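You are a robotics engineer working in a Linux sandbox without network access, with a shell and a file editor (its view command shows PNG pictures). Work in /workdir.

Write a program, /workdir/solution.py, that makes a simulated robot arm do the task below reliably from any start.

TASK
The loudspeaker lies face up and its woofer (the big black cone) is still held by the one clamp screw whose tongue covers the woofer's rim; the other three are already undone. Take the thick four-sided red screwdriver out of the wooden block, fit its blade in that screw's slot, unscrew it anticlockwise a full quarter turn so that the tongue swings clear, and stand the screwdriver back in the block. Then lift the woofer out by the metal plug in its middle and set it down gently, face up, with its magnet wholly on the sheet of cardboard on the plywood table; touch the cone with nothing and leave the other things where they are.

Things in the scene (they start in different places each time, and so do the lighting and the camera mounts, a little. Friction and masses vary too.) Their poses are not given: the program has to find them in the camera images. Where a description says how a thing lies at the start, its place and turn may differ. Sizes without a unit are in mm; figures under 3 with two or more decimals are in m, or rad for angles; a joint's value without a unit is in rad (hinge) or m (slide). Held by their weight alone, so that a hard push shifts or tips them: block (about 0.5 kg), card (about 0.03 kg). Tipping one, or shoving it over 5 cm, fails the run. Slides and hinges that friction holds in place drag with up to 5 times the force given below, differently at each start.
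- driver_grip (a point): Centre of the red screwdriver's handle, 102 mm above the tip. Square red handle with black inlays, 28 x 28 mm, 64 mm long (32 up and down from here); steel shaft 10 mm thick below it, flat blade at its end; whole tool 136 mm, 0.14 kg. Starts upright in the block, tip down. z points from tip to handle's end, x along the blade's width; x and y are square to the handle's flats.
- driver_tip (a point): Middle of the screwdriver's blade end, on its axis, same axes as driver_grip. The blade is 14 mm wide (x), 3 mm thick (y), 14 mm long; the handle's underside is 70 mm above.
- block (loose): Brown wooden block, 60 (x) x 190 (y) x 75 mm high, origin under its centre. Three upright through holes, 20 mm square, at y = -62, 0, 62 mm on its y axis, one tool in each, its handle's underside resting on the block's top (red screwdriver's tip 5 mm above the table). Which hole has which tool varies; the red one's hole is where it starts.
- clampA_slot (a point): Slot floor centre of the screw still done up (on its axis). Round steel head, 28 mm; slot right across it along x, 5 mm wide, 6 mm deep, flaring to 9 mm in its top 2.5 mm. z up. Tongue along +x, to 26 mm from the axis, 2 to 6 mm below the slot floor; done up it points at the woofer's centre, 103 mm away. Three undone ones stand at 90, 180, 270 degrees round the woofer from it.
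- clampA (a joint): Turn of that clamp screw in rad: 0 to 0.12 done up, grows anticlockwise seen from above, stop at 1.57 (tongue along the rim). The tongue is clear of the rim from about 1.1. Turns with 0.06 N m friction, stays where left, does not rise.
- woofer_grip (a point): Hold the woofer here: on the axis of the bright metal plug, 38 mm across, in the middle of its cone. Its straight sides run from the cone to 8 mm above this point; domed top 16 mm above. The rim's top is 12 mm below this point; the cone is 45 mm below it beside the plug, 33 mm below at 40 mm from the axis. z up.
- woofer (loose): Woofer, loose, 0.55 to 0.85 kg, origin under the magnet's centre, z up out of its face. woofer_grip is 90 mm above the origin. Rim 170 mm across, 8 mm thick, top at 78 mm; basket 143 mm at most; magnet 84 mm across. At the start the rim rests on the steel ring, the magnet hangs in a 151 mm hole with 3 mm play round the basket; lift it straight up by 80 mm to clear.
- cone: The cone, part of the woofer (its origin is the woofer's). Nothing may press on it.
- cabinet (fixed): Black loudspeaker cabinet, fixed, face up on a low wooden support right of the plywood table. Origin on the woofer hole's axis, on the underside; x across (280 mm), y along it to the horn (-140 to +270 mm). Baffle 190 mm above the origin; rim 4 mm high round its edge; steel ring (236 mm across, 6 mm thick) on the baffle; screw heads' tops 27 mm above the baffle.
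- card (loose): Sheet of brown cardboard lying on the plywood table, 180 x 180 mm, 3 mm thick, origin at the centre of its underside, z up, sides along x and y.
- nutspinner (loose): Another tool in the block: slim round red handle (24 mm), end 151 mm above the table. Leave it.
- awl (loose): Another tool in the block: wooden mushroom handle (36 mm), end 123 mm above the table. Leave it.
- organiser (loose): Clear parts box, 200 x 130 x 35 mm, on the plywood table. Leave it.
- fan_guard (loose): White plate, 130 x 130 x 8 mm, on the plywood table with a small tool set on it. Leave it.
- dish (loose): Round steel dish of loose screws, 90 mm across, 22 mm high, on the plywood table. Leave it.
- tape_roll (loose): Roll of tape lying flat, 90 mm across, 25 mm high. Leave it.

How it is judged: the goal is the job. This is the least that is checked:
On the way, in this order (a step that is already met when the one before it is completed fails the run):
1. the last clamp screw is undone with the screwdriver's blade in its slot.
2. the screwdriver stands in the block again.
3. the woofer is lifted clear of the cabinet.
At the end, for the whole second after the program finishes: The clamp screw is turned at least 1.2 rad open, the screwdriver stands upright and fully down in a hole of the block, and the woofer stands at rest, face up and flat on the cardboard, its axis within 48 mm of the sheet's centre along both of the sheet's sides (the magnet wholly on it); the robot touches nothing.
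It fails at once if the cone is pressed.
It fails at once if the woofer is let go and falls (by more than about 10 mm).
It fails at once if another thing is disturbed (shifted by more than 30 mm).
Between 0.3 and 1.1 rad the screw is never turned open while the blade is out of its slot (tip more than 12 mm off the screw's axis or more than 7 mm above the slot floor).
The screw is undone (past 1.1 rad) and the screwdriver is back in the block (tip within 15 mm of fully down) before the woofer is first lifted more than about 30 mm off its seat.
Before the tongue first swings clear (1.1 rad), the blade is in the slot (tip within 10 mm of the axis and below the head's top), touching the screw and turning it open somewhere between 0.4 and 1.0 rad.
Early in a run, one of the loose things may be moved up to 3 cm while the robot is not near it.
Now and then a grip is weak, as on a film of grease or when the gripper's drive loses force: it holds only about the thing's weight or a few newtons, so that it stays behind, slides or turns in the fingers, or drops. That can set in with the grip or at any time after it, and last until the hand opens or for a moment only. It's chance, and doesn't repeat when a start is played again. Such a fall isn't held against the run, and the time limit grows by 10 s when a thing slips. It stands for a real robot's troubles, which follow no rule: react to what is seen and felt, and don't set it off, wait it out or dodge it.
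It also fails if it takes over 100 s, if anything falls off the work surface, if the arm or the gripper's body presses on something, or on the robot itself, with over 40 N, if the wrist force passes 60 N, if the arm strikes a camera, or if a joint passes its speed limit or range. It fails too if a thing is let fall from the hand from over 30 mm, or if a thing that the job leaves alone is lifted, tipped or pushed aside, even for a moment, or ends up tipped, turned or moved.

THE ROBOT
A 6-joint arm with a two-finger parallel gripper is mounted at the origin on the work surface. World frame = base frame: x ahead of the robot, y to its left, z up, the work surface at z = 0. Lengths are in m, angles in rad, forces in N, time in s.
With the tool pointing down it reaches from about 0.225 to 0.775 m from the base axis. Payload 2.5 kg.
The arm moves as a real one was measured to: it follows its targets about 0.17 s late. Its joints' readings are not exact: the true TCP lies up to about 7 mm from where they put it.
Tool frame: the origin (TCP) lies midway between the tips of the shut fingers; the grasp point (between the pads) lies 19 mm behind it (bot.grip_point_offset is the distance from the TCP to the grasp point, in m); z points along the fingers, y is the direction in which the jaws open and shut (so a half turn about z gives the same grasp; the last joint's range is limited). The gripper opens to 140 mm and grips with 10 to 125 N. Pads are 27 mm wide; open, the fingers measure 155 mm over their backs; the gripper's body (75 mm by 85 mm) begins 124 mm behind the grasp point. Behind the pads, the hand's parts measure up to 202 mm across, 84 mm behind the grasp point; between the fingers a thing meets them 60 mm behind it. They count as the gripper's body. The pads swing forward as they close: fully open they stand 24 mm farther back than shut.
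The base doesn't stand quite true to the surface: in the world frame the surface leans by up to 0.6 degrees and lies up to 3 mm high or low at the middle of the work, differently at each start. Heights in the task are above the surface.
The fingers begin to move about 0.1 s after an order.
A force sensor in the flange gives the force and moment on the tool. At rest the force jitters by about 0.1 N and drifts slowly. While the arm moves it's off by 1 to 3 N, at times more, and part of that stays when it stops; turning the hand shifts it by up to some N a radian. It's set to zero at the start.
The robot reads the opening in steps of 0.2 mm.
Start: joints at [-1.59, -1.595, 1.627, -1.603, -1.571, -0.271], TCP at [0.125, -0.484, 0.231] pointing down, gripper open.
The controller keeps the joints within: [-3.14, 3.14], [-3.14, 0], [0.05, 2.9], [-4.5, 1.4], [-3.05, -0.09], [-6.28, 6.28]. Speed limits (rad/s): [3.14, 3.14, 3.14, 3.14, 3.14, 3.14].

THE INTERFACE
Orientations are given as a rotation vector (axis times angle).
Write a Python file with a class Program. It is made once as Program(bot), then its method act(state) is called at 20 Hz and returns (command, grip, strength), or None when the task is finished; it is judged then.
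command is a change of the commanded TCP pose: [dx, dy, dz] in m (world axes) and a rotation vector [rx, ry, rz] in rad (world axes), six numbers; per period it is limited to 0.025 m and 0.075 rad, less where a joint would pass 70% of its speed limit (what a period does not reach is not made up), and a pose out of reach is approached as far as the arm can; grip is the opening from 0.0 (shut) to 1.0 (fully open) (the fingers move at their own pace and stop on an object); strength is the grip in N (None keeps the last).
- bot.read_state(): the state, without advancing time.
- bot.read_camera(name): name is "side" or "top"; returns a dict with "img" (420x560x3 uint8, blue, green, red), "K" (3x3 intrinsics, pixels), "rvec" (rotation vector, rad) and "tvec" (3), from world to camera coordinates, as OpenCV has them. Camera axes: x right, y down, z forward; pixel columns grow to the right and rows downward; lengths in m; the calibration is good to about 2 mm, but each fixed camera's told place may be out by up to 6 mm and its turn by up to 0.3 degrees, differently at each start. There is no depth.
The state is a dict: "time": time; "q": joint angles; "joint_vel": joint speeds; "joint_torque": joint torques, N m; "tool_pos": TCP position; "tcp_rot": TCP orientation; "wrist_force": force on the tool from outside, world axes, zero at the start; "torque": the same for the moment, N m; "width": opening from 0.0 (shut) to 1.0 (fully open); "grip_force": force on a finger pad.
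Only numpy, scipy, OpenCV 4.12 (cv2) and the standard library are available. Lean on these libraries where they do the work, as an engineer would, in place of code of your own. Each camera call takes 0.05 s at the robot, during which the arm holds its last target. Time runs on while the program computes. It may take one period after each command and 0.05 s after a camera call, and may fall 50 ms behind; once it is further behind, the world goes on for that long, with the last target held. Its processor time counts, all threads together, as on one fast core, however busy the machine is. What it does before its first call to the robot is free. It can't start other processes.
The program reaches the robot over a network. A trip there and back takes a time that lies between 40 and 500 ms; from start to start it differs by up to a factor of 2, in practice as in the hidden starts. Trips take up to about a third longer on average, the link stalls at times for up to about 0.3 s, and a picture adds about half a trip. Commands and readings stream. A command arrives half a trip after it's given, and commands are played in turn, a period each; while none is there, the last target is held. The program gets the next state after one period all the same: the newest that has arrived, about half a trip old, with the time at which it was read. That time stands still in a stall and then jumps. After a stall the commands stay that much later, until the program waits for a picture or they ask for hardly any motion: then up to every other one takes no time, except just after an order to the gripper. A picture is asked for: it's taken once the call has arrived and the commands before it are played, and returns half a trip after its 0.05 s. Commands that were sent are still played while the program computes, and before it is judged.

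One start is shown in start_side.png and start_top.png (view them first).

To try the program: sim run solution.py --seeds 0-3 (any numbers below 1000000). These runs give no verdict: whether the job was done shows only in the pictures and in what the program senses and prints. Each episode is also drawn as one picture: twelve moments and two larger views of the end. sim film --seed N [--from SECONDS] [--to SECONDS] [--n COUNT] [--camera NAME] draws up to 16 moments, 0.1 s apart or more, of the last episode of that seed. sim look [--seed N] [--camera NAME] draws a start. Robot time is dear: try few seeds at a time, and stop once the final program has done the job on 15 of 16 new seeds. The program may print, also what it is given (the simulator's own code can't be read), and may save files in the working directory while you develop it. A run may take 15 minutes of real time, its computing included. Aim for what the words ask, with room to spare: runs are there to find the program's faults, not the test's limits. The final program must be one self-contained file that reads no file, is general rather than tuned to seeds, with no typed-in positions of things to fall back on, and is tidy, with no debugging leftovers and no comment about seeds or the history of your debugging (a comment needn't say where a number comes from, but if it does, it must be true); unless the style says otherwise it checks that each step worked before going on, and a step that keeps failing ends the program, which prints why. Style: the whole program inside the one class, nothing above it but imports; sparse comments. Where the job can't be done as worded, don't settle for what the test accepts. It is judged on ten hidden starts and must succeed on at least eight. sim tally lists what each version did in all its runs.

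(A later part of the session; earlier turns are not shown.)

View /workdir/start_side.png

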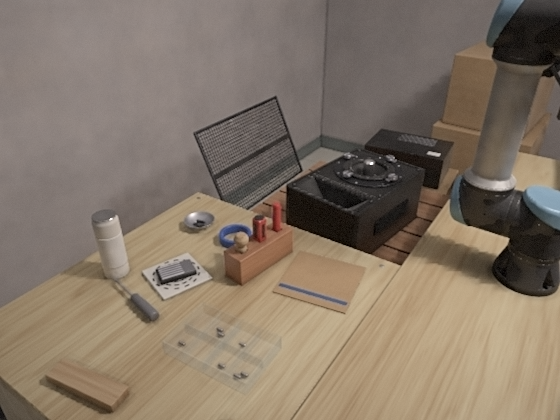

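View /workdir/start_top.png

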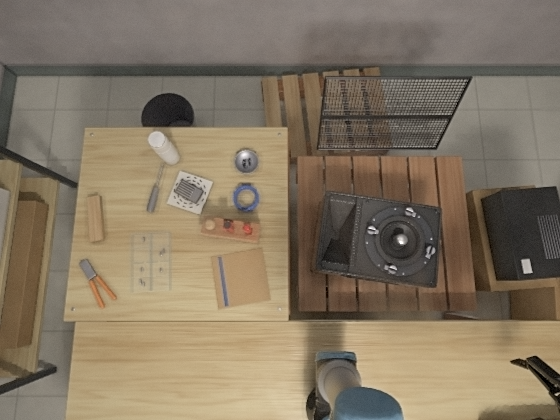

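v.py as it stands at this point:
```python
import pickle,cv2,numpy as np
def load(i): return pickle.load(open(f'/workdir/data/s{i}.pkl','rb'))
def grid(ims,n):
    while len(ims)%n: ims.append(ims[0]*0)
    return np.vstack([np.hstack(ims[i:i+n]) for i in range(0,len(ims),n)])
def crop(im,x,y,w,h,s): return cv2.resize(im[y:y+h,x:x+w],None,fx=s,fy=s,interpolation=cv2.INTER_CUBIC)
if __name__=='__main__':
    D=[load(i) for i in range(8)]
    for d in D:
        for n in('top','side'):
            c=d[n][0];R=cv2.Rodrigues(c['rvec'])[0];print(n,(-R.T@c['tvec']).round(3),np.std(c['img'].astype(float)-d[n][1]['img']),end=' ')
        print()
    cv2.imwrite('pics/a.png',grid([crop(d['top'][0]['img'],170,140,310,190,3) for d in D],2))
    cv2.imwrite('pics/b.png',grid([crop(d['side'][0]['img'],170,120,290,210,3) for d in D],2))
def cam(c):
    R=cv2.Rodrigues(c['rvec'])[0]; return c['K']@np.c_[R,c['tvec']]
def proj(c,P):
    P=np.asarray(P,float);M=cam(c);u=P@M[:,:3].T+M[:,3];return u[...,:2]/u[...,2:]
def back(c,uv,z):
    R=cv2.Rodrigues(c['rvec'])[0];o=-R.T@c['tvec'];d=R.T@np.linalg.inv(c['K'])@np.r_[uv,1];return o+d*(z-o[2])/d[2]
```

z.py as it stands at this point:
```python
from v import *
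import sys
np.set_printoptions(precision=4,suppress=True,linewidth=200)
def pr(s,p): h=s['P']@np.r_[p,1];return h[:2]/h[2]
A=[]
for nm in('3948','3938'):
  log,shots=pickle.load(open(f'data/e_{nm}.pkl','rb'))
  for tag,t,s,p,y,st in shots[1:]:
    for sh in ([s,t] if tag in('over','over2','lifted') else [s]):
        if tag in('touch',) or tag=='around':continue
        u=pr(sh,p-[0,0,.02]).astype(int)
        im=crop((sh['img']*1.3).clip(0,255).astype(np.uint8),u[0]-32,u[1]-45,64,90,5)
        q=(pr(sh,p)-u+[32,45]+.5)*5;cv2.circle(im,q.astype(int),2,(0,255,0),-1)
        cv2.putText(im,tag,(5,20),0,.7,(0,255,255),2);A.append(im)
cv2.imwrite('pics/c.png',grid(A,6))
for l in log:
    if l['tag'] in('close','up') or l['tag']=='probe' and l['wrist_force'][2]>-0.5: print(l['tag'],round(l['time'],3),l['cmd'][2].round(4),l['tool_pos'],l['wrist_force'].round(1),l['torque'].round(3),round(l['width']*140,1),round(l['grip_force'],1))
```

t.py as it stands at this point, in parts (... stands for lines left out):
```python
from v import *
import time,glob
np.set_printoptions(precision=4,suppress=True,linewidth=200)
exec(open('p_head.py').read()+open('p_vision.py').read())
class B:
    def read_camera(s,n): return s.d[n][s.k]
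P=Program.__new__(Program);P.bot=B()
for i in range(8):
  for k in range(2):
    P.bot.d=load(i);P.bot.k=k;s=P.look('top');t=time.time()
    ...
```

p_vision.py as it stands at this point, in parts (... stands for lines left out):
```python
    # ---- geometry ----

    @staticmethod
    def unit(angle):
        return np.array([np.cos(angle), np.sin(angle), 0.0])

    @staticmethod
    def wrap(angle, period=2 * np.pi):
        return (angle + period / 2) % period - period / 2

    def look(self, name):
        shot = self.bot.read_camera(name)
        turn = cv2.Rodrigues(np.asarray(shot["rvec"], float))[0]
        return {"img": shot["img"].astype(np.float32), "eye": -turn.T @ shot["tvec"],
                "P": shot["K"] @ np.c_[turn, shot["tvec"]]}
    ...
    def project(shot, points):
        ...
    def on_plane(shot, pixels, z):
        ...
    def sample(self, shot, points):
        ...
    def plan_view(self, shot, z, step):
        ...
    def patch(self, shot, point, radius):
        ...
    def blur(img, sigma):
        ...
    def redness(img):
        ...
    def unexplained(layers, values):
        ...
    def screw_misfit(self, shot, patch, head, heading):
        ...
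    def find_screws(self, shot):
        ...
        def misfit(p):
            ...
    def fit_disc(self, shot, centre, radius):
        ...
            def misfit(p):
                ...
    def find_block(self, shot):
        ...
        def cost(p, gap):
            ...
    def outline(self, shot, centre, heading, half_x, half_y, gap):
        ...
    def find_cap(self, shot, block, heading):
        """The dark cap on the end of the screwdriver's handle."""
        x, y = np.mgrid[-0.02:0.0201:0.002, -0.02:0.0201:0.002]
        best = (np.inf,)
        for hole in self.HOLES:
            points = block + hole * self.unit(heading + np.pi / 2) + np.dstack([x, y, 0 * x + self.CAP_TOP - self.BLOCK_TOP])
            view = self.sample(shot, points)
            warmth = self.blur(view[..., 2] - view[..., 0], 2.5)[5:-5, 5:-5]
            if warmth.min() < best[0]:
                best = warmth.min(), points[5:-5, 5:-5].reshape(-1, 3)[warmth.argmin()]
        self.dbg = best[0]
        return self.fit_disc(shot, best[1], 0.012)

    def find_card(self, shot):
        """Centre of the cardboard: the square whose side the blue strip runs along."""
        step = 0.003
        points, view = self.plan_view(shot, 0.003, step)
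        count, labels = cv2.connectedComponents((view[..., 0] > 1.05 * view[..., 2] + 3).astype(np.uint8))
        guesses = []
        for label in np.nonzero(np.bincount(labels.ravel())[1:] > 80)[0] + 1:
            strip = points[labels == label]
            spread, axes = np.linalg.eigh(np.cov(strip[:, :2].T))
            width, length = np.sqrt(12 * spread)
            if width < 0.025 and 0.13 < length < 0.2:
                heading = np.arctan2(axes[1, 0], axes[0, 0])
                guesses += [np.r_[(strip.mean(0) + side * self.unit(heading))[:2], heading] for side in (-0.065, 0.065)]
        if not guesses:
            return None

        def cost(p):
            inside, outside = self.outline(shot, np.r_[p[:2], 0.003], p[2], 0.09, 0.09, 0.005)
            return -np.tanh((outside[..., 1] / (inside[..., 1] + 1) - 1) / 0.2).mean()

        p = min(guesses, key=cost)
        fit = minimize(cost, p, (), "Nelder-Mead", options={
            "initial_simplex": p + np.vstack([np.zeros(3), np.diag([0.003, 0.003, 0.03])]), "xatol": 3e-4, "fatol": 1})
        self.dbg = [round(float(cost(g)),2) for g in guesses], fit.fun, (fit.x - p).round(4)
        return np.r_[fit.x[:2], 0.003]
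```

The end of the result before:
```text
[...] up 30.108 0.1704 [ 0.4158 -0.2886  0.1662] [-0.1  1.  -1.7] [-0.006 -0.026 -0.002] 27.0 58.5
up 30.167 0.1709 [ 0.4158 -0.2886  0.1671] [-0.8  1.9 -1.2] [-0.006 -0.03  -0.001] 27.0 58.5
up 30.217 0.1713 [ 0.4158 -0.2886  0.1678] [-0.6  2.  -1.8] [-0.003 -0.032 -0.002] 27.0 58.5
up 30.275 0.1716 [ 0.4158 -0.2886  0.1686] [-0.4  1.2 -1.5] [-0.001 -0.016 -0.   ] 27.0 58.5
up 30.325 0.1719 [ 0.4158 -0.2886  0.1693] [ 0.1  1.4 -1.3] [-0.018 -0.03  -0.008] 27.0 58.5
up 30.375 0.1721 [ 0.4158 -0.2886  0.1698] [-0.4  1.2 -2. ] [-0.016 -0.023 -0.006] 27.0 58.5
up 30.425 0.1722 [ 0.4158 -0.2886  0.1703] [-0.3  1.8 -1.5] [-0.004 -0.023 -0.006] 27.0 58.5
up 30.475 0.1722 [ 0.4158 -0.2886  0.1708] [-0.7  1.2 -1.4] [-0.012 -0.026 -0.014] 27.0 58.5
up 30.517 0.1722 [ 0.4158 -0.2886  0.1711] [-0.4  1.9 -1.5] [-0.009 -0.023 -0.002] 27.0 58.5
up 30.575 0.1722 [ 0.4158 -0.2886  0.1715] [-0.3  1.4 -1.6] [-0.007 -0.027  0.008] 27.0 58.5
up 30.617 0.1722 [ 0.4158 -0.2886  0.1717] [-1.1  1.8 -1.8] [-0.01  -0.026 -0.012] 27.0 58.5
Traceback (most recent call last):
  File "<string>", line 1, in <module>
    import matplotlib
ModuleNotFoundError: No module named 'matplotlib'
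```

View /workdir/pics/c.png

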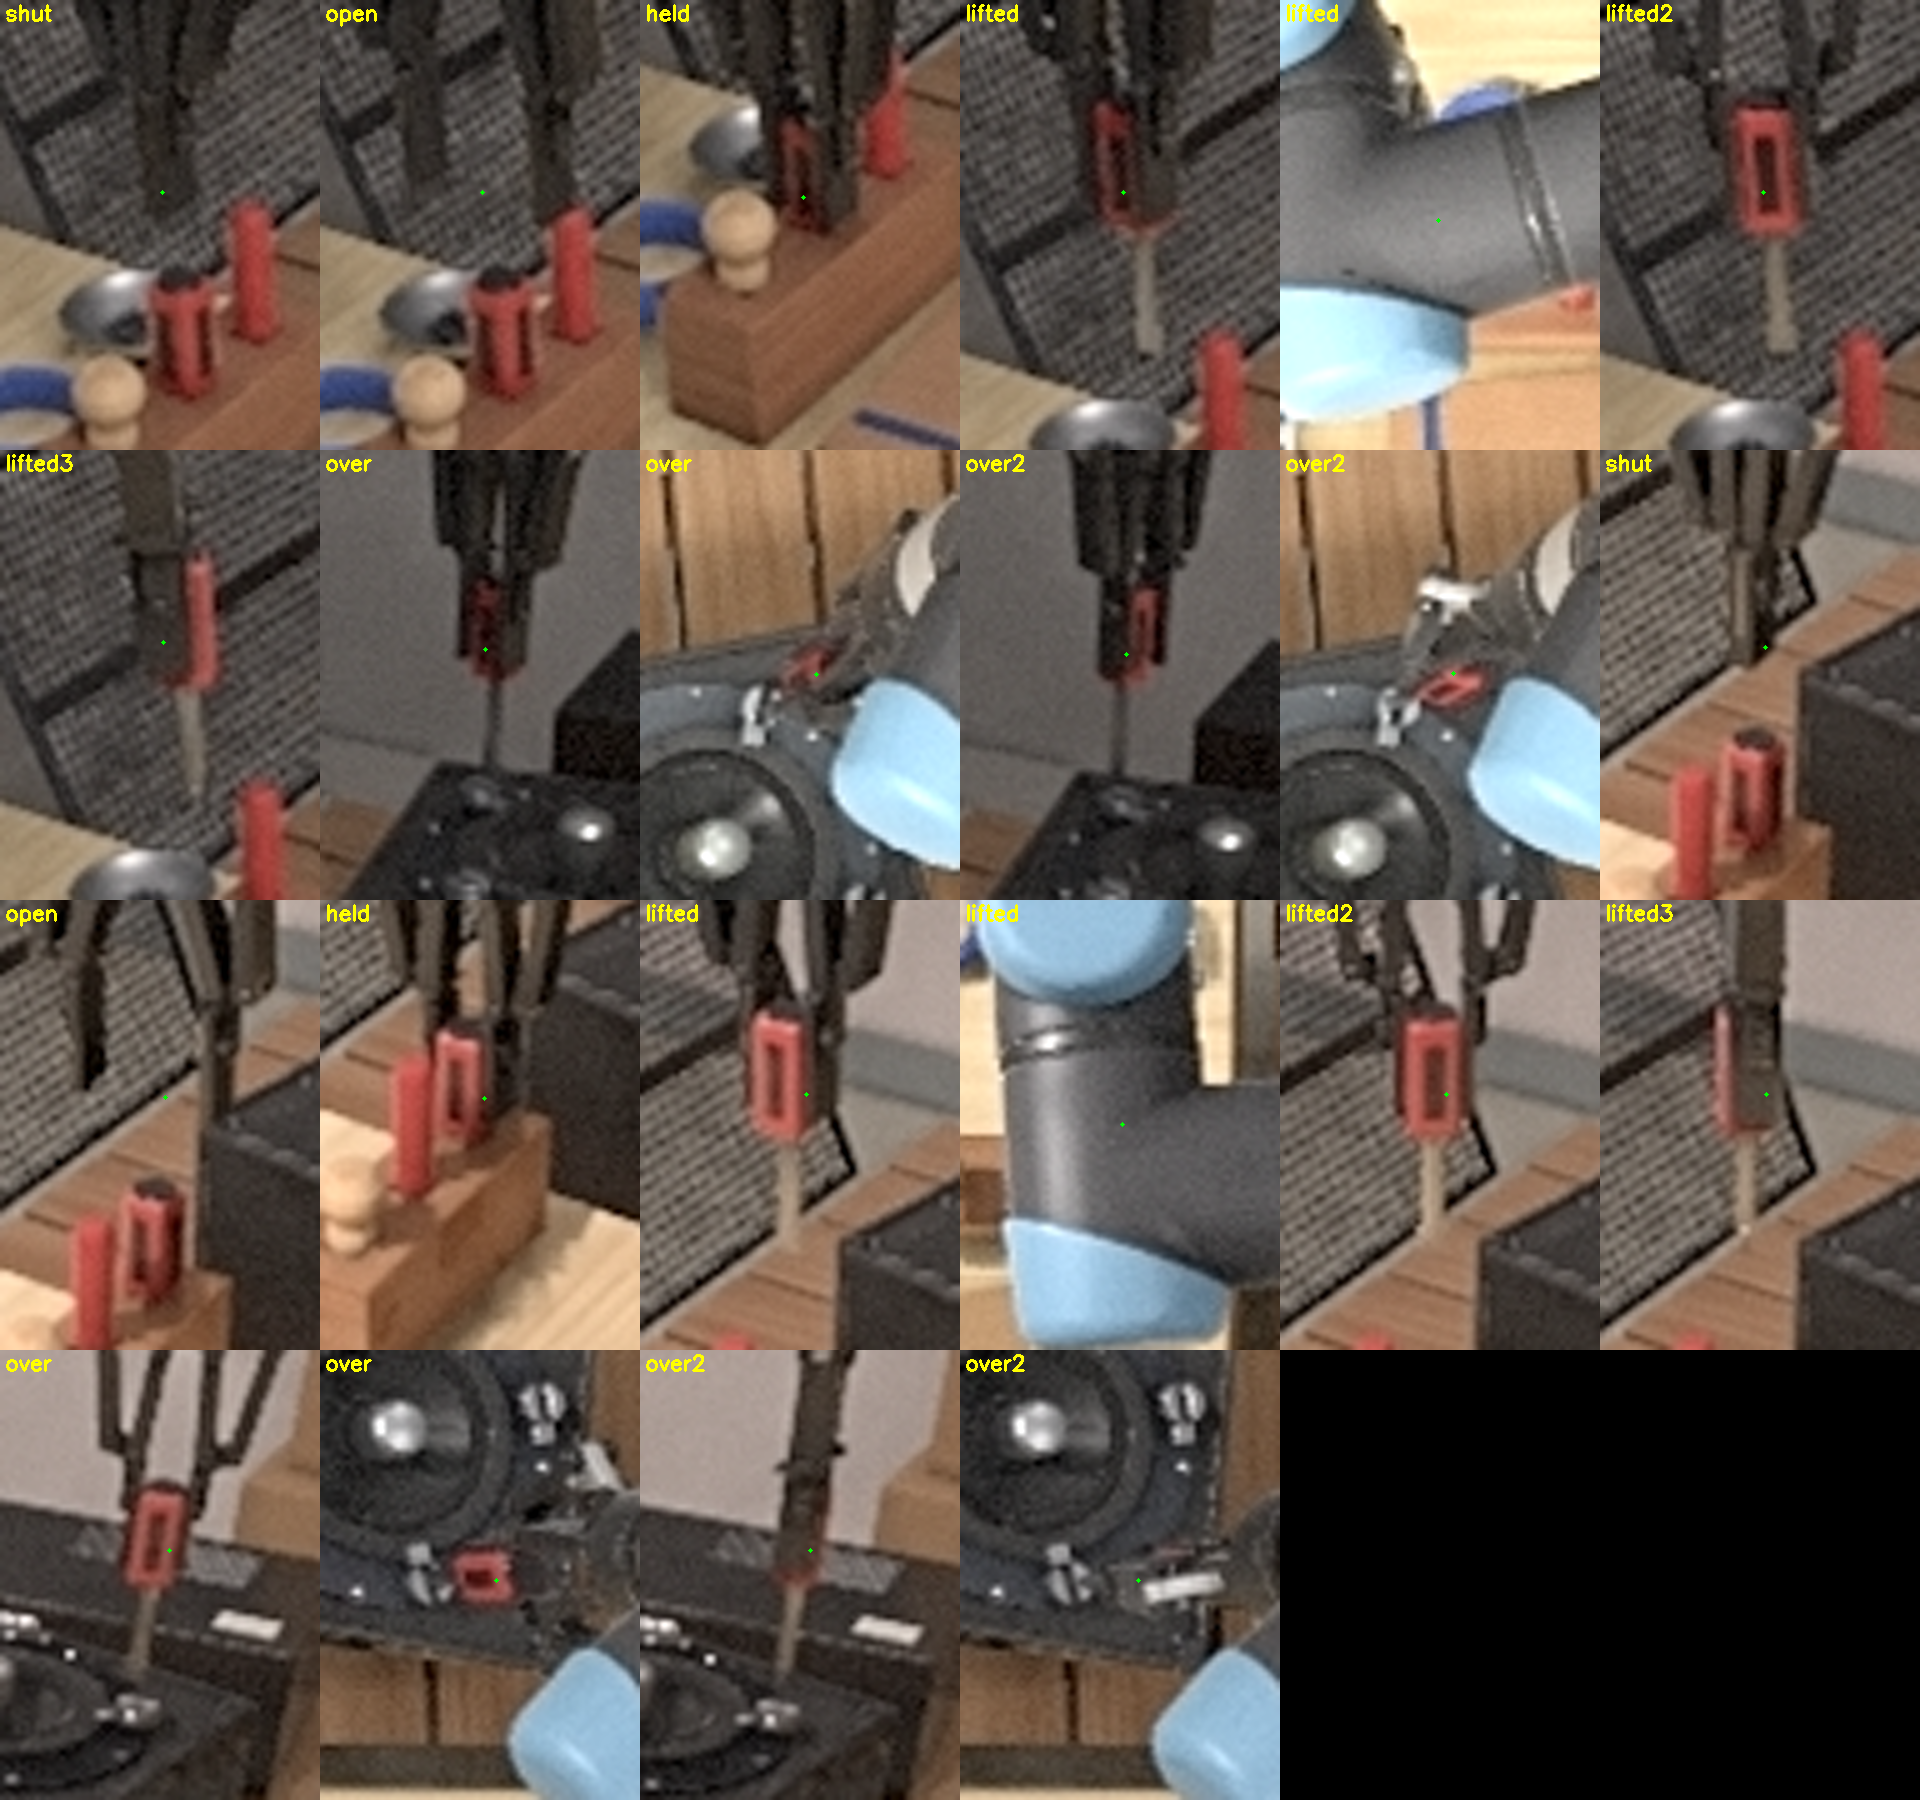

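```bash
cd /workdir; cat > z.py <<'E'
from v import *
np.set_printoptions(precision=4,suppress=True,linewidth=200)
A=[]
for nm in('3938','3948'):
  log,shots=pickle.load(open(f'data/e_{nm}.pkl','rb'))
  S={s[0]:s for s in shots}
  A+=[cv2.resize(crop(S['over'][1]['img'].astype(np.uint8),190,180,100,75,6),(560,420)),S['over'][1]['img'].astype(np.uint8),S['lifted'][1]['img'].astype(np.uint8)]
cv2.imwrite('pics/c.png',grid(A,3))
for l in log[::9]:
    print(l['tag'],round(l['time'],2),round(l['yaw'],2),l['tool_pos'],l['wrist_force'].round(1),l['torque'].round(3),round(l['width']*140,1))
for i in (0,1,5,6):
  im=load(i)['top'][0]['img'].astype(float); r=(im[...,0]/im[...,2])[240:310,205:235]; print(r.max(1)[::6].round(2),np.median(r))
E
python3 z.py
```

View /workdir/pics/c.png

```text
 0.0 -1.32 [ 0.1246 -0.4842  0.2312] [0. 0. 0.] [0.008 0.006 0.003] 140.0
 1.58 -1.32 [ 0.1246 -0.4842  0.2312] [-0.2 -0.2  0.2] [ 0.009 -0.001 -0.002] 140.0
 2.04 -1.38 [ 0.134  -0.4761  0.2311] [-1.4 -0.4 -0.1] [-0.103  0.107 -0.002] 92.7
 2.49 -1.5 [ 0.2248 -0.3981  0.2309] [-0.8 -0.1 -0.1] [-0.08   0.109 -0.011] 0.0
 2.93 -1.59 [ 0.3595 -0.2812  0.2305] [-1.  -0.1  0.9] [ 0.052 -0.071 -0.012] 0.0
 3.38 -1.59 [ 0.4441 -0.2054  0.23  ] [-0.3 -0.5 -0.2] [ 0.096 -0.128 -0.02 ] 0.0
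 3.84 -1.59 [ 0.4654 -0.1584  0.2268] [-1.4 -1.3  0. ] [-0.11   0.017 -0.01 ] 0.0
 4.28 -1.59 [ 0.5163 -0.021   0.2167] [-0.2 -0.8 -0.1] [-0.033 -0.005 -0.008] 0.0
 4.72 -1.59 [0.5822 0.1611 0.2035] [-0.4 -0.6  0.6] [ 0.061 -0.041 -0.018] 0.0
 5.19 -1.59 [0.6297 0.2961 0.193 ] [-0.5  0.   0.7] [ 0.149 -0.074 -0.011] 0.0
 6.36 -1.59 [0.6381 0.3207 0.191 ] [-0.9 -0.5 -0. ] [ 0.022 -0.016 -0.018] 0.0
 6.83 -1.59 [0.6381 0.3207 0.191 ] [-1.2 -0.6  0.5] [ 0.029 -0.02  -0.017] 69.9
down 7.98 -1.59 [0.6381 0.3207 0.191 ] [-1.1 -0.8  0.1] [ 0.015 -0.029 -0.015] 69.9
down 8.44 -1.59 [0.6381 0.3207 0.1884] [-1.2 -0.3  0.2] [ 0.031 -0.016 -0.004] 69.9
down 8.88 -1.59 [0.6382 0.3207 0.1611] [-1.  -0.7  0.3] [ 0.02  -0.031 -0.015] 69.9
down 9.29 -1.59 [0.6382 0.3207 0.1228] [-0.8  0.6  0.3] [ 0.026 -0.02  -0.008] 69.9
down 9.79 -1.59 [0.638  0.3207 0.093 ] [-1.  -0.7  0.3] [ 0.021 -0.018 -0.013] 69.9
close 10.93 -1.59 [0.6381 0.3207 0.0912] [-1.2 -0.7 -0.1] [ 0.024 -0.034 -0.023] 62.1
close 11.37 -1.59 [0.6383 0.3208 0.0915] [-0.6 -0.3  1.9] [ 0.069 -0.096 -0.009] 27.0
close 11.84 -1.59 [0.6382 0.3208 0.0915] [-0.7 -0.6  2.1] [ 0.075 -0.101 -0.014] 27.0
close 12.26 -1.59 [0.6383 0.3208 0.0915] [-0.6 -0.1  2.1] [ 0.068 -0.089  0.001] 27.0
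lift 13.47 -1.59 [0.6382 0.3208 0.0915] [-0.8 -0.3  1.9] [ 0.07  -0.102 -0.006] 27.0
lift 13.93 -1.59 [0.6381 0.3206 0.1023] [ 0.4 -0.1 -2.5] [ 0.041 -0.564  0.008] 27.0
lift 14.37 -1.59 [0.6382 0.3207 0.1512] [-0.7 -0.3 -1.7] [ 0.039 -0.209 -0.013] 27.0
lift 14.83 -1.59 [0.6383 0.3208 0.2173] [-0.7 -0.2 -1.4] [ 0.035 -0.022 -0.006] 27.0
lift 15.28 -1.59 [0.6382 0.3207 0.2569] [-1.  -0.3 -1.6] [ 0.043 -0.022 -0.011] 27.0
lift 16.43 -1.36 [0.638  0.3207 0.261 ] [-0.7 -0.7 -1.9] [ 0.039 -0.035 -0.022] 27.0
lift 16.88 -0.99 [0.638  0.3207 0.261 ] [ 0.5 -0.  -1.6] [ 0.032 -0.038  0.002] 27.0
lift 18.14 -1.0 [0.638  0.3207 0.261 ] [ 1.1  0.9 -1.9] [ 0.04  -0.024  0.024] 27.0
lift 18.6 -1.33 [0.638  0.3207 0.261 ] [ 0.7  1.1 -1.7] [ 0.046 -0.02   0.016] 27.0
lift 19.05 -1.91 [0.638  0.3207 0.261 ] [-0.1  0.4 -2. ] [ 0.042 -0.032 -0.002] 27.0
lift 19.5 -2.42 [0.638  0.3207 0.261 ] [-2.5 -0.3 -1.2] [ 0.031 -0.027 -0.03 ] 27.0
lift 19.95 -2.56 [0.638  0.3207 0.261 ] [-4.1 -0.1 -1.5] [ 0.032 -0.018 -0.032] 27.0
carry 21.08 -2.55 [0.638  0.3207 0.261 ] [-4.6  0.1 -1.7] [ 0.032 -0.028 -0.025] 27.0
carry 21.57 -2.42 [0.6372 0.3016 0.2603] [-5.1  1.  -1.2] [ 0.205 -0.017 -0.028] 27.0
carry 22.03 -2.19 [0.6323 0.1756 0.2557] [-4.   0.8 -1.9] [ 0.114 -0.022 -0.023] 27.0
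carry 22.45 -1.98 [0.6249 0.0081 0.2492] [-2.5 -0.7 -1.3] [ 0.006 -0.016 -0.026] 27.0
carry 22.94 -1.89 [ 0.6157 -0.1754  0.2421] [-2.2 -0.8 -0.6] [-0.138 -0.002 -0.022] 27.0
carry 23.38 -1.89 [ 0.6125 -0.2338  0.2364] [-2.2 -1.2  0.4] [-0.054 -0.009 -0.016] 27.0
carry 23.84 -1.89 [ 0.6121 -0.235   0.1694] [-1.9 -1.1 -1.8] [ 0.008 -0.015 -0.008] 27.0
probe 25.01 -1.89 [ 0.6123 -0.2351  0.1655] [-1.5 -0.8 -1.1] [-0.004 -0.008 -0.019] 27.0
probe 25.47 -1.89 [ 0.6123 -0.2351  0.1633] [-2.2 -0.7 -1.1] [ 0.007 -0.013 -0.027] 27.0
probe 25.88 -1.89 [ 0.6123 -0.2351  0.1612] [-1.8 -0.6 -1.3] [ 0.004 -0.013 -0.019] 27.0
probe 26.37 -1.89 [ 0.6123 -0.2351  0.1588] [-1.9 -0.5 -1.2] [ 0.004 -0.013 -0.025] 27.0
probe 26.8 -1.89 [ 0.6123 -0.2351  0.1567] [-2.2 -1.1 -0.9] [ 0.008 -0.022 -0.015] 27.0
probe 27.26 -1.89 [ 0.6123 -0.2351  0.1549] [-2.2 -1.  -1.4] [ 0.006 -0.024 -0.018] 27.0
probe 27.71 -1.89 [ 0.6123 -0.2351  0.1527] [-1.8 -0.7 -1.1] [ 0.003 -0.007 -0.015] 27.0
probe 28.13 -1.89 [ 0.6123 -0.2351  0.1506] [-1.6 -0.7 -1.1] [ 0.008 -0.015 -0.023] 27.0
probe 28.6 -1.89 [ 0.6123 -0.2351  0.1482] [-1.7 -1.  -1. ] [ 0.    -0.014 -0.017] 27.0
probe 29.02 -1.89 [ 0.6126 -0.2353  0.1473] [-4.2  1.3 13.3] [ 0.644  1.077 -0.033] 27.0
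probe 29.5 -1.89 [ 0.6128 -0.2354  0.1471] [-5.9  2.2 20.3] [ 1.051  1.775 -0.053] 27.0
up 30.68 -1.89 [ 0.6128 -0.2354  0.1471] [-5.7  2.2 20.2] [ 1.053  1.773 -0.043] 27.0
up 31.12 -1.89 [ 0.6128 -0.2354  0.1472] [-4.7  1.5 16.2] [ 0.771  1.282 -0.037] 27.0
up 31.58 -1.89 [ 0.6125 -0.2353  0.1477] [-1.6 -1.   1. ] [-0.112 -0.182 -0.012] 27.0
up 32.01 -1.89 [ 0.6123 -0.2351  0.1491] [-2.2 -0.7 -1.3] [ 0.006 -0.009 -0.026] 27.0
up 32.48 -1.71 [ 0.6122 -0.2351  0.15  ] [-2.1 -0.7 -1.2] [ 0.008 -0.008 -0.027] 27.0
up 32.93 -1.18 [ 0.6123 -0.2351  0.1532] [-1.2 -0.3 -0.9] [ 0.01  -0.018 -0.028] 27.0
up 33.38 -0.6 [ 0.6123 -0.2351  0.1602] [ 0.2  0.4 -2.1] [ 0.012 -0.018  0.011] 27.0
up 33.83 -0.32 [ 0.6123 -0.2351  0.1671] [ 2.2  2.9 -1.4] [ 0.025 -0.023  0.058] 27.0
up 34.28 -0.32 [ 0.6123 -0.2351  0.1699] [ 1.5  3.5 -1.5] [ 0.027 -0.024  0.069] 27.0
[0.68 0.71 0.8  1.09 1.07 1.09 1.08 1.11 1.11 1.09 0.96 0.71] 0.6698113207547169
[1.1  1.13 1.12 1.1  1.13 1.12 1.1  1.05 0.72 0.73 0.74 0.73] 0.6892197796669852
[0.95 0.73 0.94 1.09 1.1  1.12 1.14 1.12 1.11 1.14 0.9  0.72] 0.705
[0.59 0.67 0.69 1.05 1.09 1.08 1.11 1.09 1.13 1.09 1.13 0.74] 0.65
/workdir/z.py:12: RuntimeWarning: invalid value encountered in divide
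  im=load(i)['top'][0]['img'].astype(float); r=(im[...,0]/im[...,2])[240:310,205:235]; print(r.max(1)[::6].round(2),np.median(r))
```

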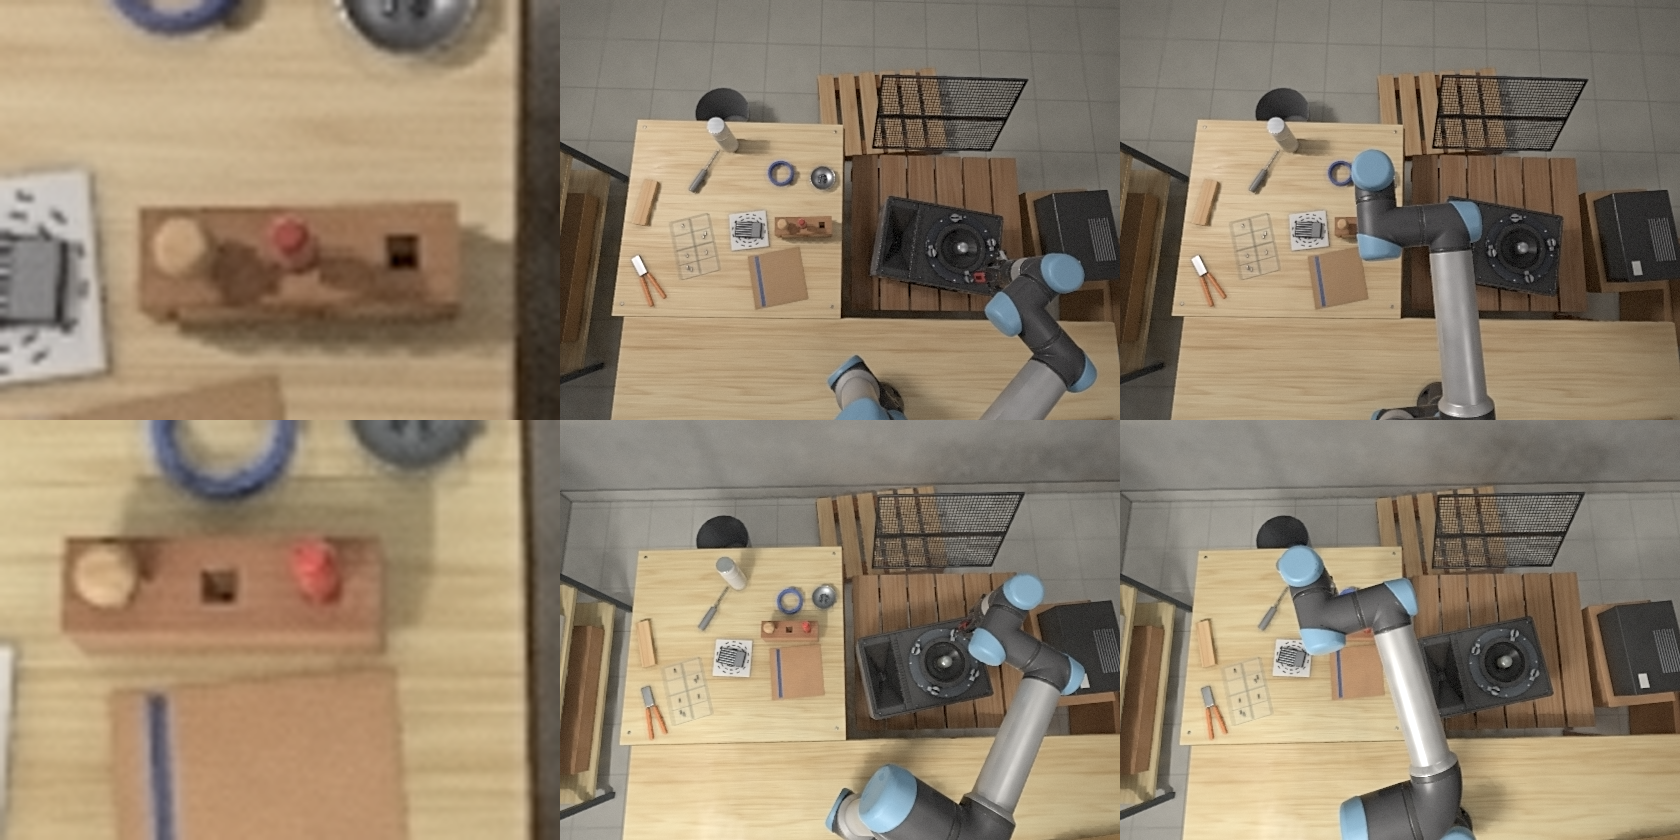

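```bash
cd /workdir; cat > p_head.py <<'E'
import cv2
import numpy as np
from scipy.optimize import least_squares, minimize
from scipy.spatial.transform import Rotation
from scipy.special import expit


class Program:
    """The cameras find things to about a centimetre; touch does the rest."""

    DT = 0.05
    UP = np.array([0.0, 0.0, 1.0])
    STROKE = 0.14
    BLOCK_TOP = 0.075
    HOLES = (-0.062, 0.0, 0.062)
    CAP_TOP = 0.141
    HANDLE_FLATS = 0.028
    HANDLE_CORNERS = 0.037
    HANDLE_GRASP = 0.095  # TCP height when taking the screwdriver
    TIP_REACH = 0.090  # blade's end below the TCP
    CARRY = 0.265  # TCP height at which the blade clears the other tools
    SCREW_RADIUS = 0.103
    PLUG_GRASP = 0.068  # TCP above the magnet's underside
    LEVER = 0.35  # from the force sensor to the blade

    def __init__(self, bot):
        self.bot = bot
        self.state = bot.read_state()
        self.history = [self.state]
        self.pos = np.array(self.state["tool_pos"], float)
        self.yaw = self.tool_yaw()
        self.opening, self.strength = self.STROKE, 20.0
        self.job = self.run()

    def act(self, state):
        self.state = state
        self.history = self.history[-9:] + [state]
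        try:
            return next(self.job), self.opening / self.STROKE, self.strength
        except StopIteration:
            print("Done.")
        except RuntimeError as why:
            print("Giving up:", why)
        return None

E
cat > p_task.py <<'E'
    # ---- the job ----

    def run(self):
        top, side = self.look("top"), self.look("side")
        self.survey_speaker(top, side)
        for _ in range(4):
            if not (yield from self.take_driver(top, side)):
                top, side = yield from self.stand_back_and_look()
                continue
            yield from self.undo_screw()
            undone, hole = yield from self.inspect_screw_and_block()
            yield from self.return_driver(hole)
            top, side = yield from self.stand_back_and_look()
            if np.linalg.norm((self.find_cap(top, *self.find_block(top)) + self.table_shift - hole)[:2]) > 0.012:
                raise RuntimeError("the screwdriver does not stand in its hole")
            if undone:
                break
        else:
            raise RuntimeError("the screw is still done up after four tries")
        plug = self.seat()
        for _ in range(3):
            card = self.find_card(top)
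            placed = yield from self.move_woofer(plug, self.clear_of_block(card, top) + self.table_shift)
            top, side = yield from self.stand_back_and_look()
            seen = self.find_plug(top, side)
            if placed and np.linalg.norm((seen - card)[:2]) < 0.04:
                return
            plug = seen - self.seen_plug + self.seat()
        raise RuntimeError("the woofer is not on the cardboard after three tries")

    def survey_speaker(self, top, side):
        centre, bearings, turns = self.find_screws(top)
        shut = turns.argmin()
        if np.sum(turns < 0.6) != 1:
            raise RuntimeError("cannot tell which screw is done up")
        self.bearing, self.turned = bearings[shut], np.clip(turns[shut], 0.03, 0.09)
        self.seen_head = centre + self.SCREW_RADIUS * self.unit(self.bearing)
        self.seen_plug = self.find_plug(top, side)
        self.head = self.seen_head.copy()
        self.side_eye = side["eye"]

    def seat(self):
        """The seated woofer's grip point."""
        return self.head - self.SCREW_RADIUS * self.unit(self.bearing) - 0.001 * self.UP

    def stand_back_and_look(self):
        over_speaker = self.at_height(self.seat(), 0.2) - [0, 0.04, 0]
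        yield from self.travel([self.at_height(self.pos, max(self.pos[2], 0.2)), over_speaker], self.nearest_yaw(np.pi / 2))
        return self.look("top"), self.look("side")

    def take_driver(self, top, side):
        block, heading = self.find_block(top)
        cap = self.find_cap(top, block, heading)
        self.block_yaw = self.nearest_yaw(heading + np.pi / 2)
        self.opening, self.strength = 0.068, 10.0
        yield from self.travel([self.at_height(cap, 0.19)], self.block_yaw + np.pi / 4)
        if self.has_moved(side, self.look("side"), block):
            print("The block has moved; looking again.")
            return False
        yield from self.travel([self.at_height(cap, 0.112)], speed=0.2)
        diagonal = self.jaw_axis()
        centre = self.pos + diagonal * (yield from self.feel_between_jaws(self.HANDLE_CORNERS))
        self.opening = 0.054
        yield from self.travel([self.at_height(centre, self.HANDLE_GRASP)], self.block_yaw)
        offset = yield from self.feel_between_jaws(self.HANDLE_FLATS)
        free = np.cross(self.UP, diagonal)
        yield from self.travel([self.pos + free * offset / (free @ self.jaw_axis())])
        if not (yield from self.grip(self.HANDLE_FLATS, 80.0)):
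            print("Missed the screwdriver.")
            yield from self.release(0.06)
            return False
        self.table_shift = self.at_height(self.pos - cap, 0.0)
        self.hole_in_block = min(self.HOLES, key=lambda y: abs((cap - block) @ self.unit(heading + np.pi / 2) - y))
        before = self.look("side")
        yield from self.travel([self.at_height(self.pos, self.CARRY)], speed=0.25)
        yield from self.settle()
        after = self.look("side")
        self.slid = self.slide_since(before, after) if self.holding(self.HANDLE_FLATS) else None
        self.note('taken', self.table_shift, self.slid, cap, block, heading)
        if self.slid is None:
            print("The screwdriver stayed behind.")
            yield from self.release(0.06)
            return False
        self.handle_level = self.handle_height(after) + self.slid
        return True

    def feel_between_jaws(self, size):
        """Shut slowly until one pad touches: how far the thing is off centre along the jaws."""
        yield from self.settle(0.0005)
        zero = self.mean("torque", 3)
        for _ in range(70):
            push = np.cross(self.UP, self.state["torque"] - zero) @ self.jaw_axis()
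            if abs(push) > 0.04 or self.width() < size or self.state["grip_force"] > 2:
                break
            self.opening = max(self.opening - 0.001 * self.link_live(), size - 0.002)
            yield self.hold()
        self.note('jaws', self.width(), push, self.state['grip_force'])
        self.opening = self.width() + 0.003
        return np.sign(push) * max(self.width() - size, 0.0) / 2

    def check_driver(self):
        """Measure how far the screwdriver has slid down in the fingers."""
        if not self.holding(self.HANDLE_FLATS):
            raise RuntimeError("the screwdriver fell from the hand")
        self.slid = self.handle_level - self.handle_height(self.look("side"))
        self.note('slid', self.slid)

    def undo_screw(self):
        outward = self.unit(self.bearing + self.turned)
        sideways = np.cross(self.UP, outward)
        # The blade's width lies along the jaw axis, so at this yaw it lies across the slot.
        across = self.nearest_yaw(self.bearing + self.turned)
        facing = self.nearest_yaw(np.arctan2(*(self.side_eye - self.head)[1::-1]), across)
        yield from self.travel([self.at_height(self.head, self.CARRY), self.head + (self.TIP_REACH + 0.06) * self.UP],
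                               np.clip(across, facing - 0.6, facing + 0.6))
        yield from self.settle(0.003)
        self.check_driver()
        centre = self.head + (self.TIP_REACH + self.slid) * self.UP
        yield from self.travel([centre + 0.015 * self.UP], across, speed=0.12)
        touch, load = yield from self.touch_down(0.035, 0.008)
        self.note('top', touch - centre, load)
        if load < 8:
            print("No firm touch on the screw's head.")
            return
        centre[2] = touch[2]
        for normal, yaw in ((outward, across), (sideways, across - np.pi / 2)):
            start = centre + 0.029 * normal
            yield from self.travel([self.at_height(self.pos, centre[2] + 0.007), start + 0.007 * self.UP], yaw)
            yield from self.travel([start - 0.0045 * self.UP])
            touch, load = yield from self.touch_side(-normal, 0.03)
            self.note('side', (touch - centre) @ normal - 0.0155, load)
            if load < 1.0:
                print("No firm touch on the side of the screw's head.")
                return
            centre += normal * ((touch - centre) @ normal - 0.0155)
        self.head = centre - (self.TIP_REACH + self.slid) * self.UP
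        self.note('head', self.head, self.head - self.seen_head)
        for nudge in (0.0, 0.003, -0.003):
            above = centre + nudge * sideways + 0.005 * self.UP
            yield from self.travel([self.at_height(self.pos, above[2]), above, above - 0.003 * self.UP])
            touch, load = yield from self.touch_down(0.012, 0.006)
            self.note('slot', touch - centre, load)
            if load > 2 and centre[2] - touch[2] > 0.0045:
                yield from self.travel([self.at_height(self.pos, touch[2] + 0.0008)])
                yield from self.turn_to_stop()
                return
        print("The blade did not go into the slot.")

    def turn_to_stop(self):
        end = self.yaw + np.pi / 2 - self.turned + 0.13  # the blade has play in the slot
        drags = []
        while self.yaw < end + 0.15 and self.holding(self.HANDLE_FLATS):
            drag = self.free_torque[2] - self.state["torque"][2]
            if end - self.yaw > 0.15:
                drags.append(drag)
            elif drag > np.median(drags[-20:]) + 0.15:
                break
            if drag > 1.2:
                break
            rate = np.clip(2.0 * (end - self.yaw), 0.15, min(0.65, 0.1 * len(drags) + 0.15))
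            yield self.step(self.pos + self.give_way(), self.yaw + rate * self.DT * self.link_live())
        self.note('turn', self.yaw - end, np.median(drags), drag)
        yield from self.travel([self.pos], self.yaw - 0.14)

    def inspect_screw_and_block(self):
        aside = self.at_height(self.pos, self.CARRY) - [0, 0.03, 0]
        yield from self.travel([self.pos + 0.03 * self.UP, aside])
        top = self.look("top")
        patch = self.patch(top, self.seen_head, 10)
        self.turned = min(np.arange(0, 1.7, 0.03), key=lambda turn: np.sum(
            self.screw_misfit(top, patch, self.seen_head, self.bearing + np.pi + turn) ** 2))
        block, heading = self.find_block(top)
        self.block_yaw = self.nearest_yaw(heading + np.pi / 2, self.block_yaw)
        hole = self.fit_disc(top, block + self.hole_in_block * self.unit(heading + np.pi / 2), 0.011)
        self.note('inspect', self.turned, hole, block + self.hole_in_block * self.unit(heading + np.pi / 2))
        return self.turned > 1.35, hole + self.table_shift

    def return_driver(self, hole):
        yield from self.travel([self.at_height(hole, self.CARRY)], self.block_yaw)
        yield from self.settle(0.003)
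        self.check_driver()
        seated = self.at_height(hole, self.HANDLE_GRASP + self.slid)
        jaws, pads = self.jaw_axis(), self.unit(self.yaw)
        for a, b in ((0, 0), (0, 1), (0, -1), (1, 0), (-1, 0), (0, 2), (0, -2)):
            target = seated + 0.004 * a * jaws + 0.007 * b * pads
            yield from self.travel([target + 0.076 * self.UP], speed=0.2)
            touch, load = yield from self.touch_down(0.026, 0.011)
            self.note('hole', touch - target, load)
            if load < 2:
                break
            yield from self.travel([self.at_height(self.pos, target[2] + 0.078)])
        else:
            raise RuntimeError("the screwdriver does not go into its hole")
        yield from self.travel([self.at_height(self.pos, seated[2] + 0.004)], speed=0.08)
        touch, load = yield from self.touch_down(0.02, 0.006)
        self.note('seated', touch - seated, load)
        if load < 2 or touch[2] > seated[2] + 0.006:
            raise RuntimeError("the screwdriver did not seat in the block")
        yield from self.travel([self.at_height(self.pos, touch[2])])
        yield from self.release(0.06)

    def clear_of_block(self, card, top):
        """The card's centre, or a little off it if the woofer's rim would come close to the block."""
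        block, heading = self.find_block(top)
        gap = (block - card) @ self.unit(heading)
        return card - np.sign(gap) * np.clip(0.14 - abs(gap), 0, 0.015) * self.unit(heading)

    def move_woofer(self, plug, card):
        grasp = plug + (self.PLUG_GRASP - 0.09) * self.UP
        self.opening, self.strength = 0.062, 10.0
        yield from self.travel([grasp + 0.06 * self.UP])
        yield from self.travel([grasp], speed=0.1)
        offset = yield from self.feel_between_jaws(0.038)
        empty = self.mean("wrist_force", 8)[2]
        yield from self.travel([grasp + offset * self.jaw_axis()])
        held = yield from self.grip(0.038, 90.0)
        if held:
            yield from self.travel([self.pos + 0.012 * self.UP], speed=0.04)
            yield from self.settle()
            self.note('weight', empty - self.mean("wrist_force", 3)[2], offset, self.width())
            held = empty - self.mean("wrist_force", 3)[2] > 3.5
        if not held:
            print("The woofer did not come up.")
            yield from self.travel([self.at_height(self.pos, grasp[2])], speed=0.03)
            yield from self.release(0.062)
            return False
        height = self.seat()[2] + 0.1
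        down = card + self.PLUG_GRASP * self.UP
        yield from self.travel([self.at_height(self.pos, max(height, self.pos[2] + 0.03))], speed=0.12)
        if self.holding(0.038):
            # Draw in first, to pass on the near side of the tools.
            corner = [card[0], (self.pos[1] + card[1]) / 2, self.pos[2]]
            yield from self.travel([corner, self.at_height(card, self.pos[2])], speed=0.35)
        if self.holding(0.038):
            yield from self.travel([down + 0.025 * self.UP], speed=0.12)
            touch, load = yield from self.touch_down(0.045, 0.007)
            self.note('card', touch - down, load)
        if not self.holding(0.038):
            print("The woofer slipped from the hand.")
            yield from self.release(0.062)
            return False
        if load < 2:
            raise RuntimeError("the woofer did not meet the cardboard")
        yield from self.travel([self.at_height(self.pos, touch[2] - 0.0005)])
        yield from self.release(0.062)
        return True

    # ---- moving and feeling ----

    def tool_yaw(self):
        axis = Rotation.from_rotvec(self.state["tcp_rot"]).apply([1, 0, 0])
        return np.arctan2(axis[1], axis[0])

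    def nearest_yaw(self, yaw, to=None):
        to = self.yaw if to is None else to
        return to + (yaw - to + np.pi / 2) % np.pi - np.pi / 2

    def jaw_axis(self):
        return self.unit(self.yaw + np.pi / 2)

    def width(self):
        return self.state["width"] * self.STROKE

    def holding(self, size):
        return size - 0.008 < self.width() < size + 0.012

    def mean(self, key, count):
        return np.mean([state[key] for state in self.history[-count:]], axis=0)

    def link_live(self):
        return self.state["time"] > self.history[-2]["time"]

    def step(self, pos, yaw):
        command = np.r_[pos - self.pos, 0.0, 0.0, yaw - self.yaw]
        self.pos, self.yaw = np.array(pos), yaw
        return command

    def hold(self):
        return np.zeros(6)

    def wait(self, seconds):
        for _ in range(round(seconds / self.DT)):
            yield self.hold()

    def settle(self, tolerance=0.001):
        for _ in range(24):
            if (np.linalg.norm(self.state["tool_pos"] - self.pos) < tolerance
                    and abs(self.nearest_yaw(self.tool_yaw()) - self.yaw) < 20 * tolerance):
                break
            yield self.hold()

    def travel(self, waypoints, yaw=None, speed=0.48):
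        """Smooth straight legs, each beginning as the one before it slows down."""
        origin, first_yaw = self.pos, self.yaw
        turn = 0.0 if yaw is None else yaw - first_yaw
        legs = np.diff(np.vstack([origin, waypoints]), axis=0)
        lengths = np.linalg.norm(legs, axis=1)
        times = np.maximum(np.pi / 2 * lengths / speed, np.sqrt(3.5 * lengths) + 0.05)
        ends = np.cumsum(times - 0.3 * np.minimum(times, np.r_[0.0, times[:-1]]))
        count = int(np.ceil(max(ends[-1], np.pi / 2 * abs(turn) / 1.45) / self.DT))
        for share in np.arange(1, count + 1) / count:
            done = np.sin(np.pi / 2 * np.clip(1 + (share * ends[-1] - ends) / times, 0, 1)) ** 2
            yield self.step(origin + done @ legs, first_yaw + turn * np.sin(np.pi / 2 * share) ** 2)

    def grip(self, size, strength):
        self.opening, self.strength = 0.0, strength
        for _ in range(20):
            yield self.hold()
            if self.state["grip_force"] > 0.8 * strength:
                break
        return self.holding(size) and self.state["grip_force"] > 0.5 * strength

    def release(self, opening):
        self.opening = opening
        for _ in range(30):
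            yield self.hold()
            if self.width() > opening - 0.01:
                return
        raise RuntimeError("the hand does not open")

    def side_force(self):
        """Level force on the blade, from the wrist moment, which is far steadier than the force."""
        return np.cross(self.UP, self.state["torque"] - self.free_torque) / self.LEVER

    def give_way(self):
        force = self.side_force()
        size = np.linalg.norm(force)
        return force / max(size, 1e-6) * np.clip((size - 0.2) * 4e-5, 0, 0.0003) * self.link_live()

    def touch_down(self, distance, speed):
        """Creep down to a contact: where it was, and how hard it pushed back (0 if there was none)."""
        yield from self.settle()
        self.free_torque = self.mean("torque", 2)
        zero, floor = self.mean("wrist_force", 3)[2], self.pos[2] - distance
        threshold = 2.5
        while self.pos[2] > floor:
            load = self.state["wrist_force"][2] - zero
            if load > threshold:
                yield self.step(self.pos + 0.1 * speed * self.UP, self.yaw)
                yield from self.wait(0.25)
                load = max(state["wrist_force"][2] for state in self.history[-5:]) - zero
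                if load > 8:
                    return np.array(self.state["tool_pos"]), load
                threshold = 8.0
                floor = max(floor, self.pos[2] - 0.003)
            yield self.step(self.pos - speed * self.DT * self.link_live() * self.UP, self.yaw)
        return np.array(self.state["tool_pos"]), self.mean("wrist_force", 3)[2] - zero

    def touch_side(self, direction, distance):
        """Creep sideways until the blade touches, then ease off: where it was and the peak force."""
        yield from self.settle()
        self.free_torque = self.mean("torque", 2)
        origin = self.pos
        while (self.pos - origin) @ direction < distance and self.side_force() @ direction > -0.3:
            yield self.step(self.pos + 0.008 * self.DT * self.link_live() * direction, self.yaw)
        touch = np.array(self.state["tool_pos"])
        yield from self.travel([self.at_height(touch - 0.002 * direction, self.pos[2])])
        load = 0.0
        for _ in range(3):
            load = max(load, -self.side_force() @ direction)
            yield self.hold()
        return touch, load

E
python3 - <<'E'
s=open('p_vision.py').read()
s=s.replace('''    @staticmethod
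    def wrap(angle, period=2 * np.pi):
        return (angle + period / 2) % period - period / 2
''','''    @staticmethod
    def at_height(point, z):
        return np.array([point[0], point[1], z])
''')
s=s.replace("1.05 * view[..., 2] + 3","0.92 * view[..., 2]").replace("count, labels","_, labels")
s=s.replace("""        if not guesses:
            return None
""","""        if not guesses:
            raise RuntimeError("cannot see the cardboard")
""")
s=s.replace("        self.dbg = best[0]\n","""        if best[0] > 55:
            raise RuntimeError("cannot see the screwdriver in the block")
""")
s+='''    def find_plug(self, top, side):
        """The bright dome in the middle of a dark disc, wherever the woofer is."""
        step, z = 0.004, 0.08
        points, view = self.plan_view(top, z, step)
        radius = np.hypot(*np.mgrid[-19:20, -19:20]) * step
        cone = ((radius > 0.028) & (radius < 0.072)).astype(np.float32)
        score = self.blur(view.min(2), 2.5) - 1.5 * cv2.filter2D(view.max(2), -1, cone / cone.sum())
        pixel = self.project(top, self.fit_disc(top, points.reshape(-1, 3)[score.argmax()], 0.018))
        ray = np.array([[self.on_plane(top, pixel, height) for height in np.arange(0.0, 0.18, 0.001)]])
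        grey = side["img"].min(2)
        spots = dict(side, img=self.blur(grey, 2.0) - self.blur(grey, 6.0))
        return ray[0, self.sample(spots, ray).argmax()]

    def has_moved(self, before, after, block):
        u, v = np.rint(self.project(before, block)).astype(int)
        old = self.redness(before["img"][v - 16:v + 28, u - 30:u + 30])
        new = self.redness(after["img"][v - 32:v + 44, u - 46:u + 46])
        match = cv2.minMaxLoc(cv2.matchTemplate(new, old, cv2.TM_CCOEFF_NORMED))
        self.note('moved', match[1], match[3])
        return match[3] != (16, 16)

    def upright_view(self, shot, tcp):
        """The picture on an upright plane through the TCP that faces the camera, 1 mm a pixel."""
        level = np.cross(self.UP, shot["eye"] - tcp)
        rise, run = np.mgrid[-0.06:0.09:0.001, -0.035:0.035:0.001]
        return rise[:, 0], self.sample(shot, tcp + rise[..., None] * self.UP + run[..., None] * level / np.linalg.norm(level))

    def handle_height(self, shot):
        rise, view = self.upright_view(shot, self.pos)
        red = rise[(self.redness(view) > 0.3).sum(1) > 2]
        if len(red) < 30:
            raise RuntimeError("cannot see the screwdriver in the hand")
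        self.note('red', red[0], red[-1], len(red))
        return np.median(red)

    def slide_since(self, before, after):
        """How far the handle slid down between gripping it and having lifted it."""
        _, old = self.upright_view(before, self.at_height(self.pos, self.HANDLE_GRASP))
        _, new = self.upright_view(after, self.pos)
        red = (self.redness(new) > 0.3).astype(np.uint8)
        handle = cv2.dilate(red, np.ones((7, 3), np.uint8)) > 0
        slides = np.arange(-5, 40)
        costs = [abs(np.roll(old, -slide, 0) - new)[handle].sum() for slide in slides]
        return 0.001 * slides[np.argmin(costs)]
'''
open('p_vision.py','w').write(s)
E
cat > p_dev.py <<'E'

Base=Program
class Program(Base):
    def __init__(s,bot):
        s.log=[];s.shots=[];np.set_printoptions(precision=4,suppress=True,linewidth=200)
        Base.__init__(s,bot)
    def note(s,*a): print('%.1f'%s.state['time'],*[round(float(x),4) if isinstance(x,(float,np.floating)) else x for x in a])
    def look(s,n):
        r=Base.look(s,n); s.shots.append(dict(r,img=r['img'].astype(np.uint8),name=n,t=s.state['time'],pos=s.pos.copy(),yaw=s.yaw)); return r
    def act(s,st):
        try: r=Base.act(s,st)
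        except Exception:
            import traceback;print(traceback.format_exc());r=None
        g=s.job;tag=[]
        while g is not None: tag.append(g.gi_code.co_name);g=g.gi_yieldfrom
        s.log.append(dict(st,cmd=s.pos.copy(),yaw=s.yaw,op=s.opening,tag='/'.join(tag[1:])))
        if r is None:
            import pickle
            nm='%d'%(s.shots[0]['eye'][0]*1e5);print('log',nm)
            pickle.dump((s.log,s.shots),open('/workdir/data/r_%s.pkl'%nm,'wb'))
        return r
E
cat > mk.sh <<'E'
cat p_head.py p_task.py p_vision.py p_dev.py > dev.py
cat p_head.py p_task.py p_vision.py | grep -v 'self\.note(\|self\.dbg' > solution.py
E
cat > lg.py <<'E'
import pickle,sys,numpy as np
np.set_printoptions(precision=1,suppress=True,linewidth=200,floatmode='fixed')
log,shots=pickle.load(open(f'data/r_{sys.argv[1]}.pkl','rb'))
a,b,k=float(sys.argv[2]),float(sys.argv[3]),int(sys.argv[4])
for l in [l for l in log if a<=l['time']<=b][::k]:
    print('%.2f'%l['time'],l['tag'].split('/')[-1][:10],l['cmd']*1e3,(l['tool_pos']-l['cmd'])*1e3,'%.2f'%l['yaw'],l['wrist_force'],(l['torque']*1e3).astype(int),'%.1f %.0f'%(l['width']*140,l['grip_force']))
E
sh mk.sh; sim run dev.py --seeds 0-1
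```

```text
seed 0: ran (40.13 s, 0.06 s of it while the program computed)
  peaks (forces smoothed over 0.04 s; joint_speed as a share of its limit): {'wrist_N': 24.58, 'joint_speed': 0.43}
  printed:
    3.5 moved 0.9965 (16, 16)
    6.5 jaws 0.0443 -0.1333 0.1939
    9.4 jaws 0.0292 -0.1191 0.1979
    11.9 taken [-0.0034 -0.0017  0.    ] -0.002 [0.6177 0.2212 0.141 ] [0.6166 0.2196 0.075 ] -0.0858
    11.9 red -0.031 0.038 70
    14.3 red -0.03 0.042 73
    14.3 slid -0.0045
    17.9 top [ 0.0007 -0.0004  0.0027] 22.4469
    22.7 side -0.0085 4.5814
    27.2 side 0.0053 7.3844
    27.2 head [ 0.5551 -0.1817  0.0683] [-0.0072 -0.007   0.0027]
    30.4 slot [ 0.0005 -0.0002 -0.0057] 22.4274
    35.0 turn 0.1573 0.1899 0.2081
    36.2 inspect 1.56 [ 0.528  -0.2658  0.075 ] [ 0.5339 -0.2645  0.075 ]
    Giving up: cannot see the screwdriver in the hand
    log 40228
seed 1: ran (24.62 s, 0.14 s of it while the program computed)
  peaks (forces smoothed over 0.04 s; joint_speed as a share of its limit): {'wrist_N': 5.27, 'joint_speed': 0.46}
  printed:
    3.9 moved 0.9867 (16, 16)
    7.1 jaws 0.0431 -0.1719 0.2534
    9.3 jaws 0.0426 0.3103 0.2947
    12.1 taken [ 0.0049 -0.0095  0.    ] -0.002 [0.6381 0.3207 0.141 ] [0.6344 0.3197 0.075 ] -0.0208
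    12.1 red -0.028 0.04 69
    15.1 red -0.029 0.039 69
    15.1 slid -0.001
    18.7 top [-0.0004  0.0002  0.0044] 0.529
    No firm touch on the screw's head.
    19.6 inspect 0.06 [ 0.5537 -0.3437  0.075 ] [ 0.5603 -0.3497  0.075 ]
    Giving up: cannot see the screwdriver in the hand
    log 39486
seed 0 drawn, picture: /workdir/pics/film_12_0.png
seed 1 drawn, picture: /workdir/pics/film_12_1.png
2 run
```

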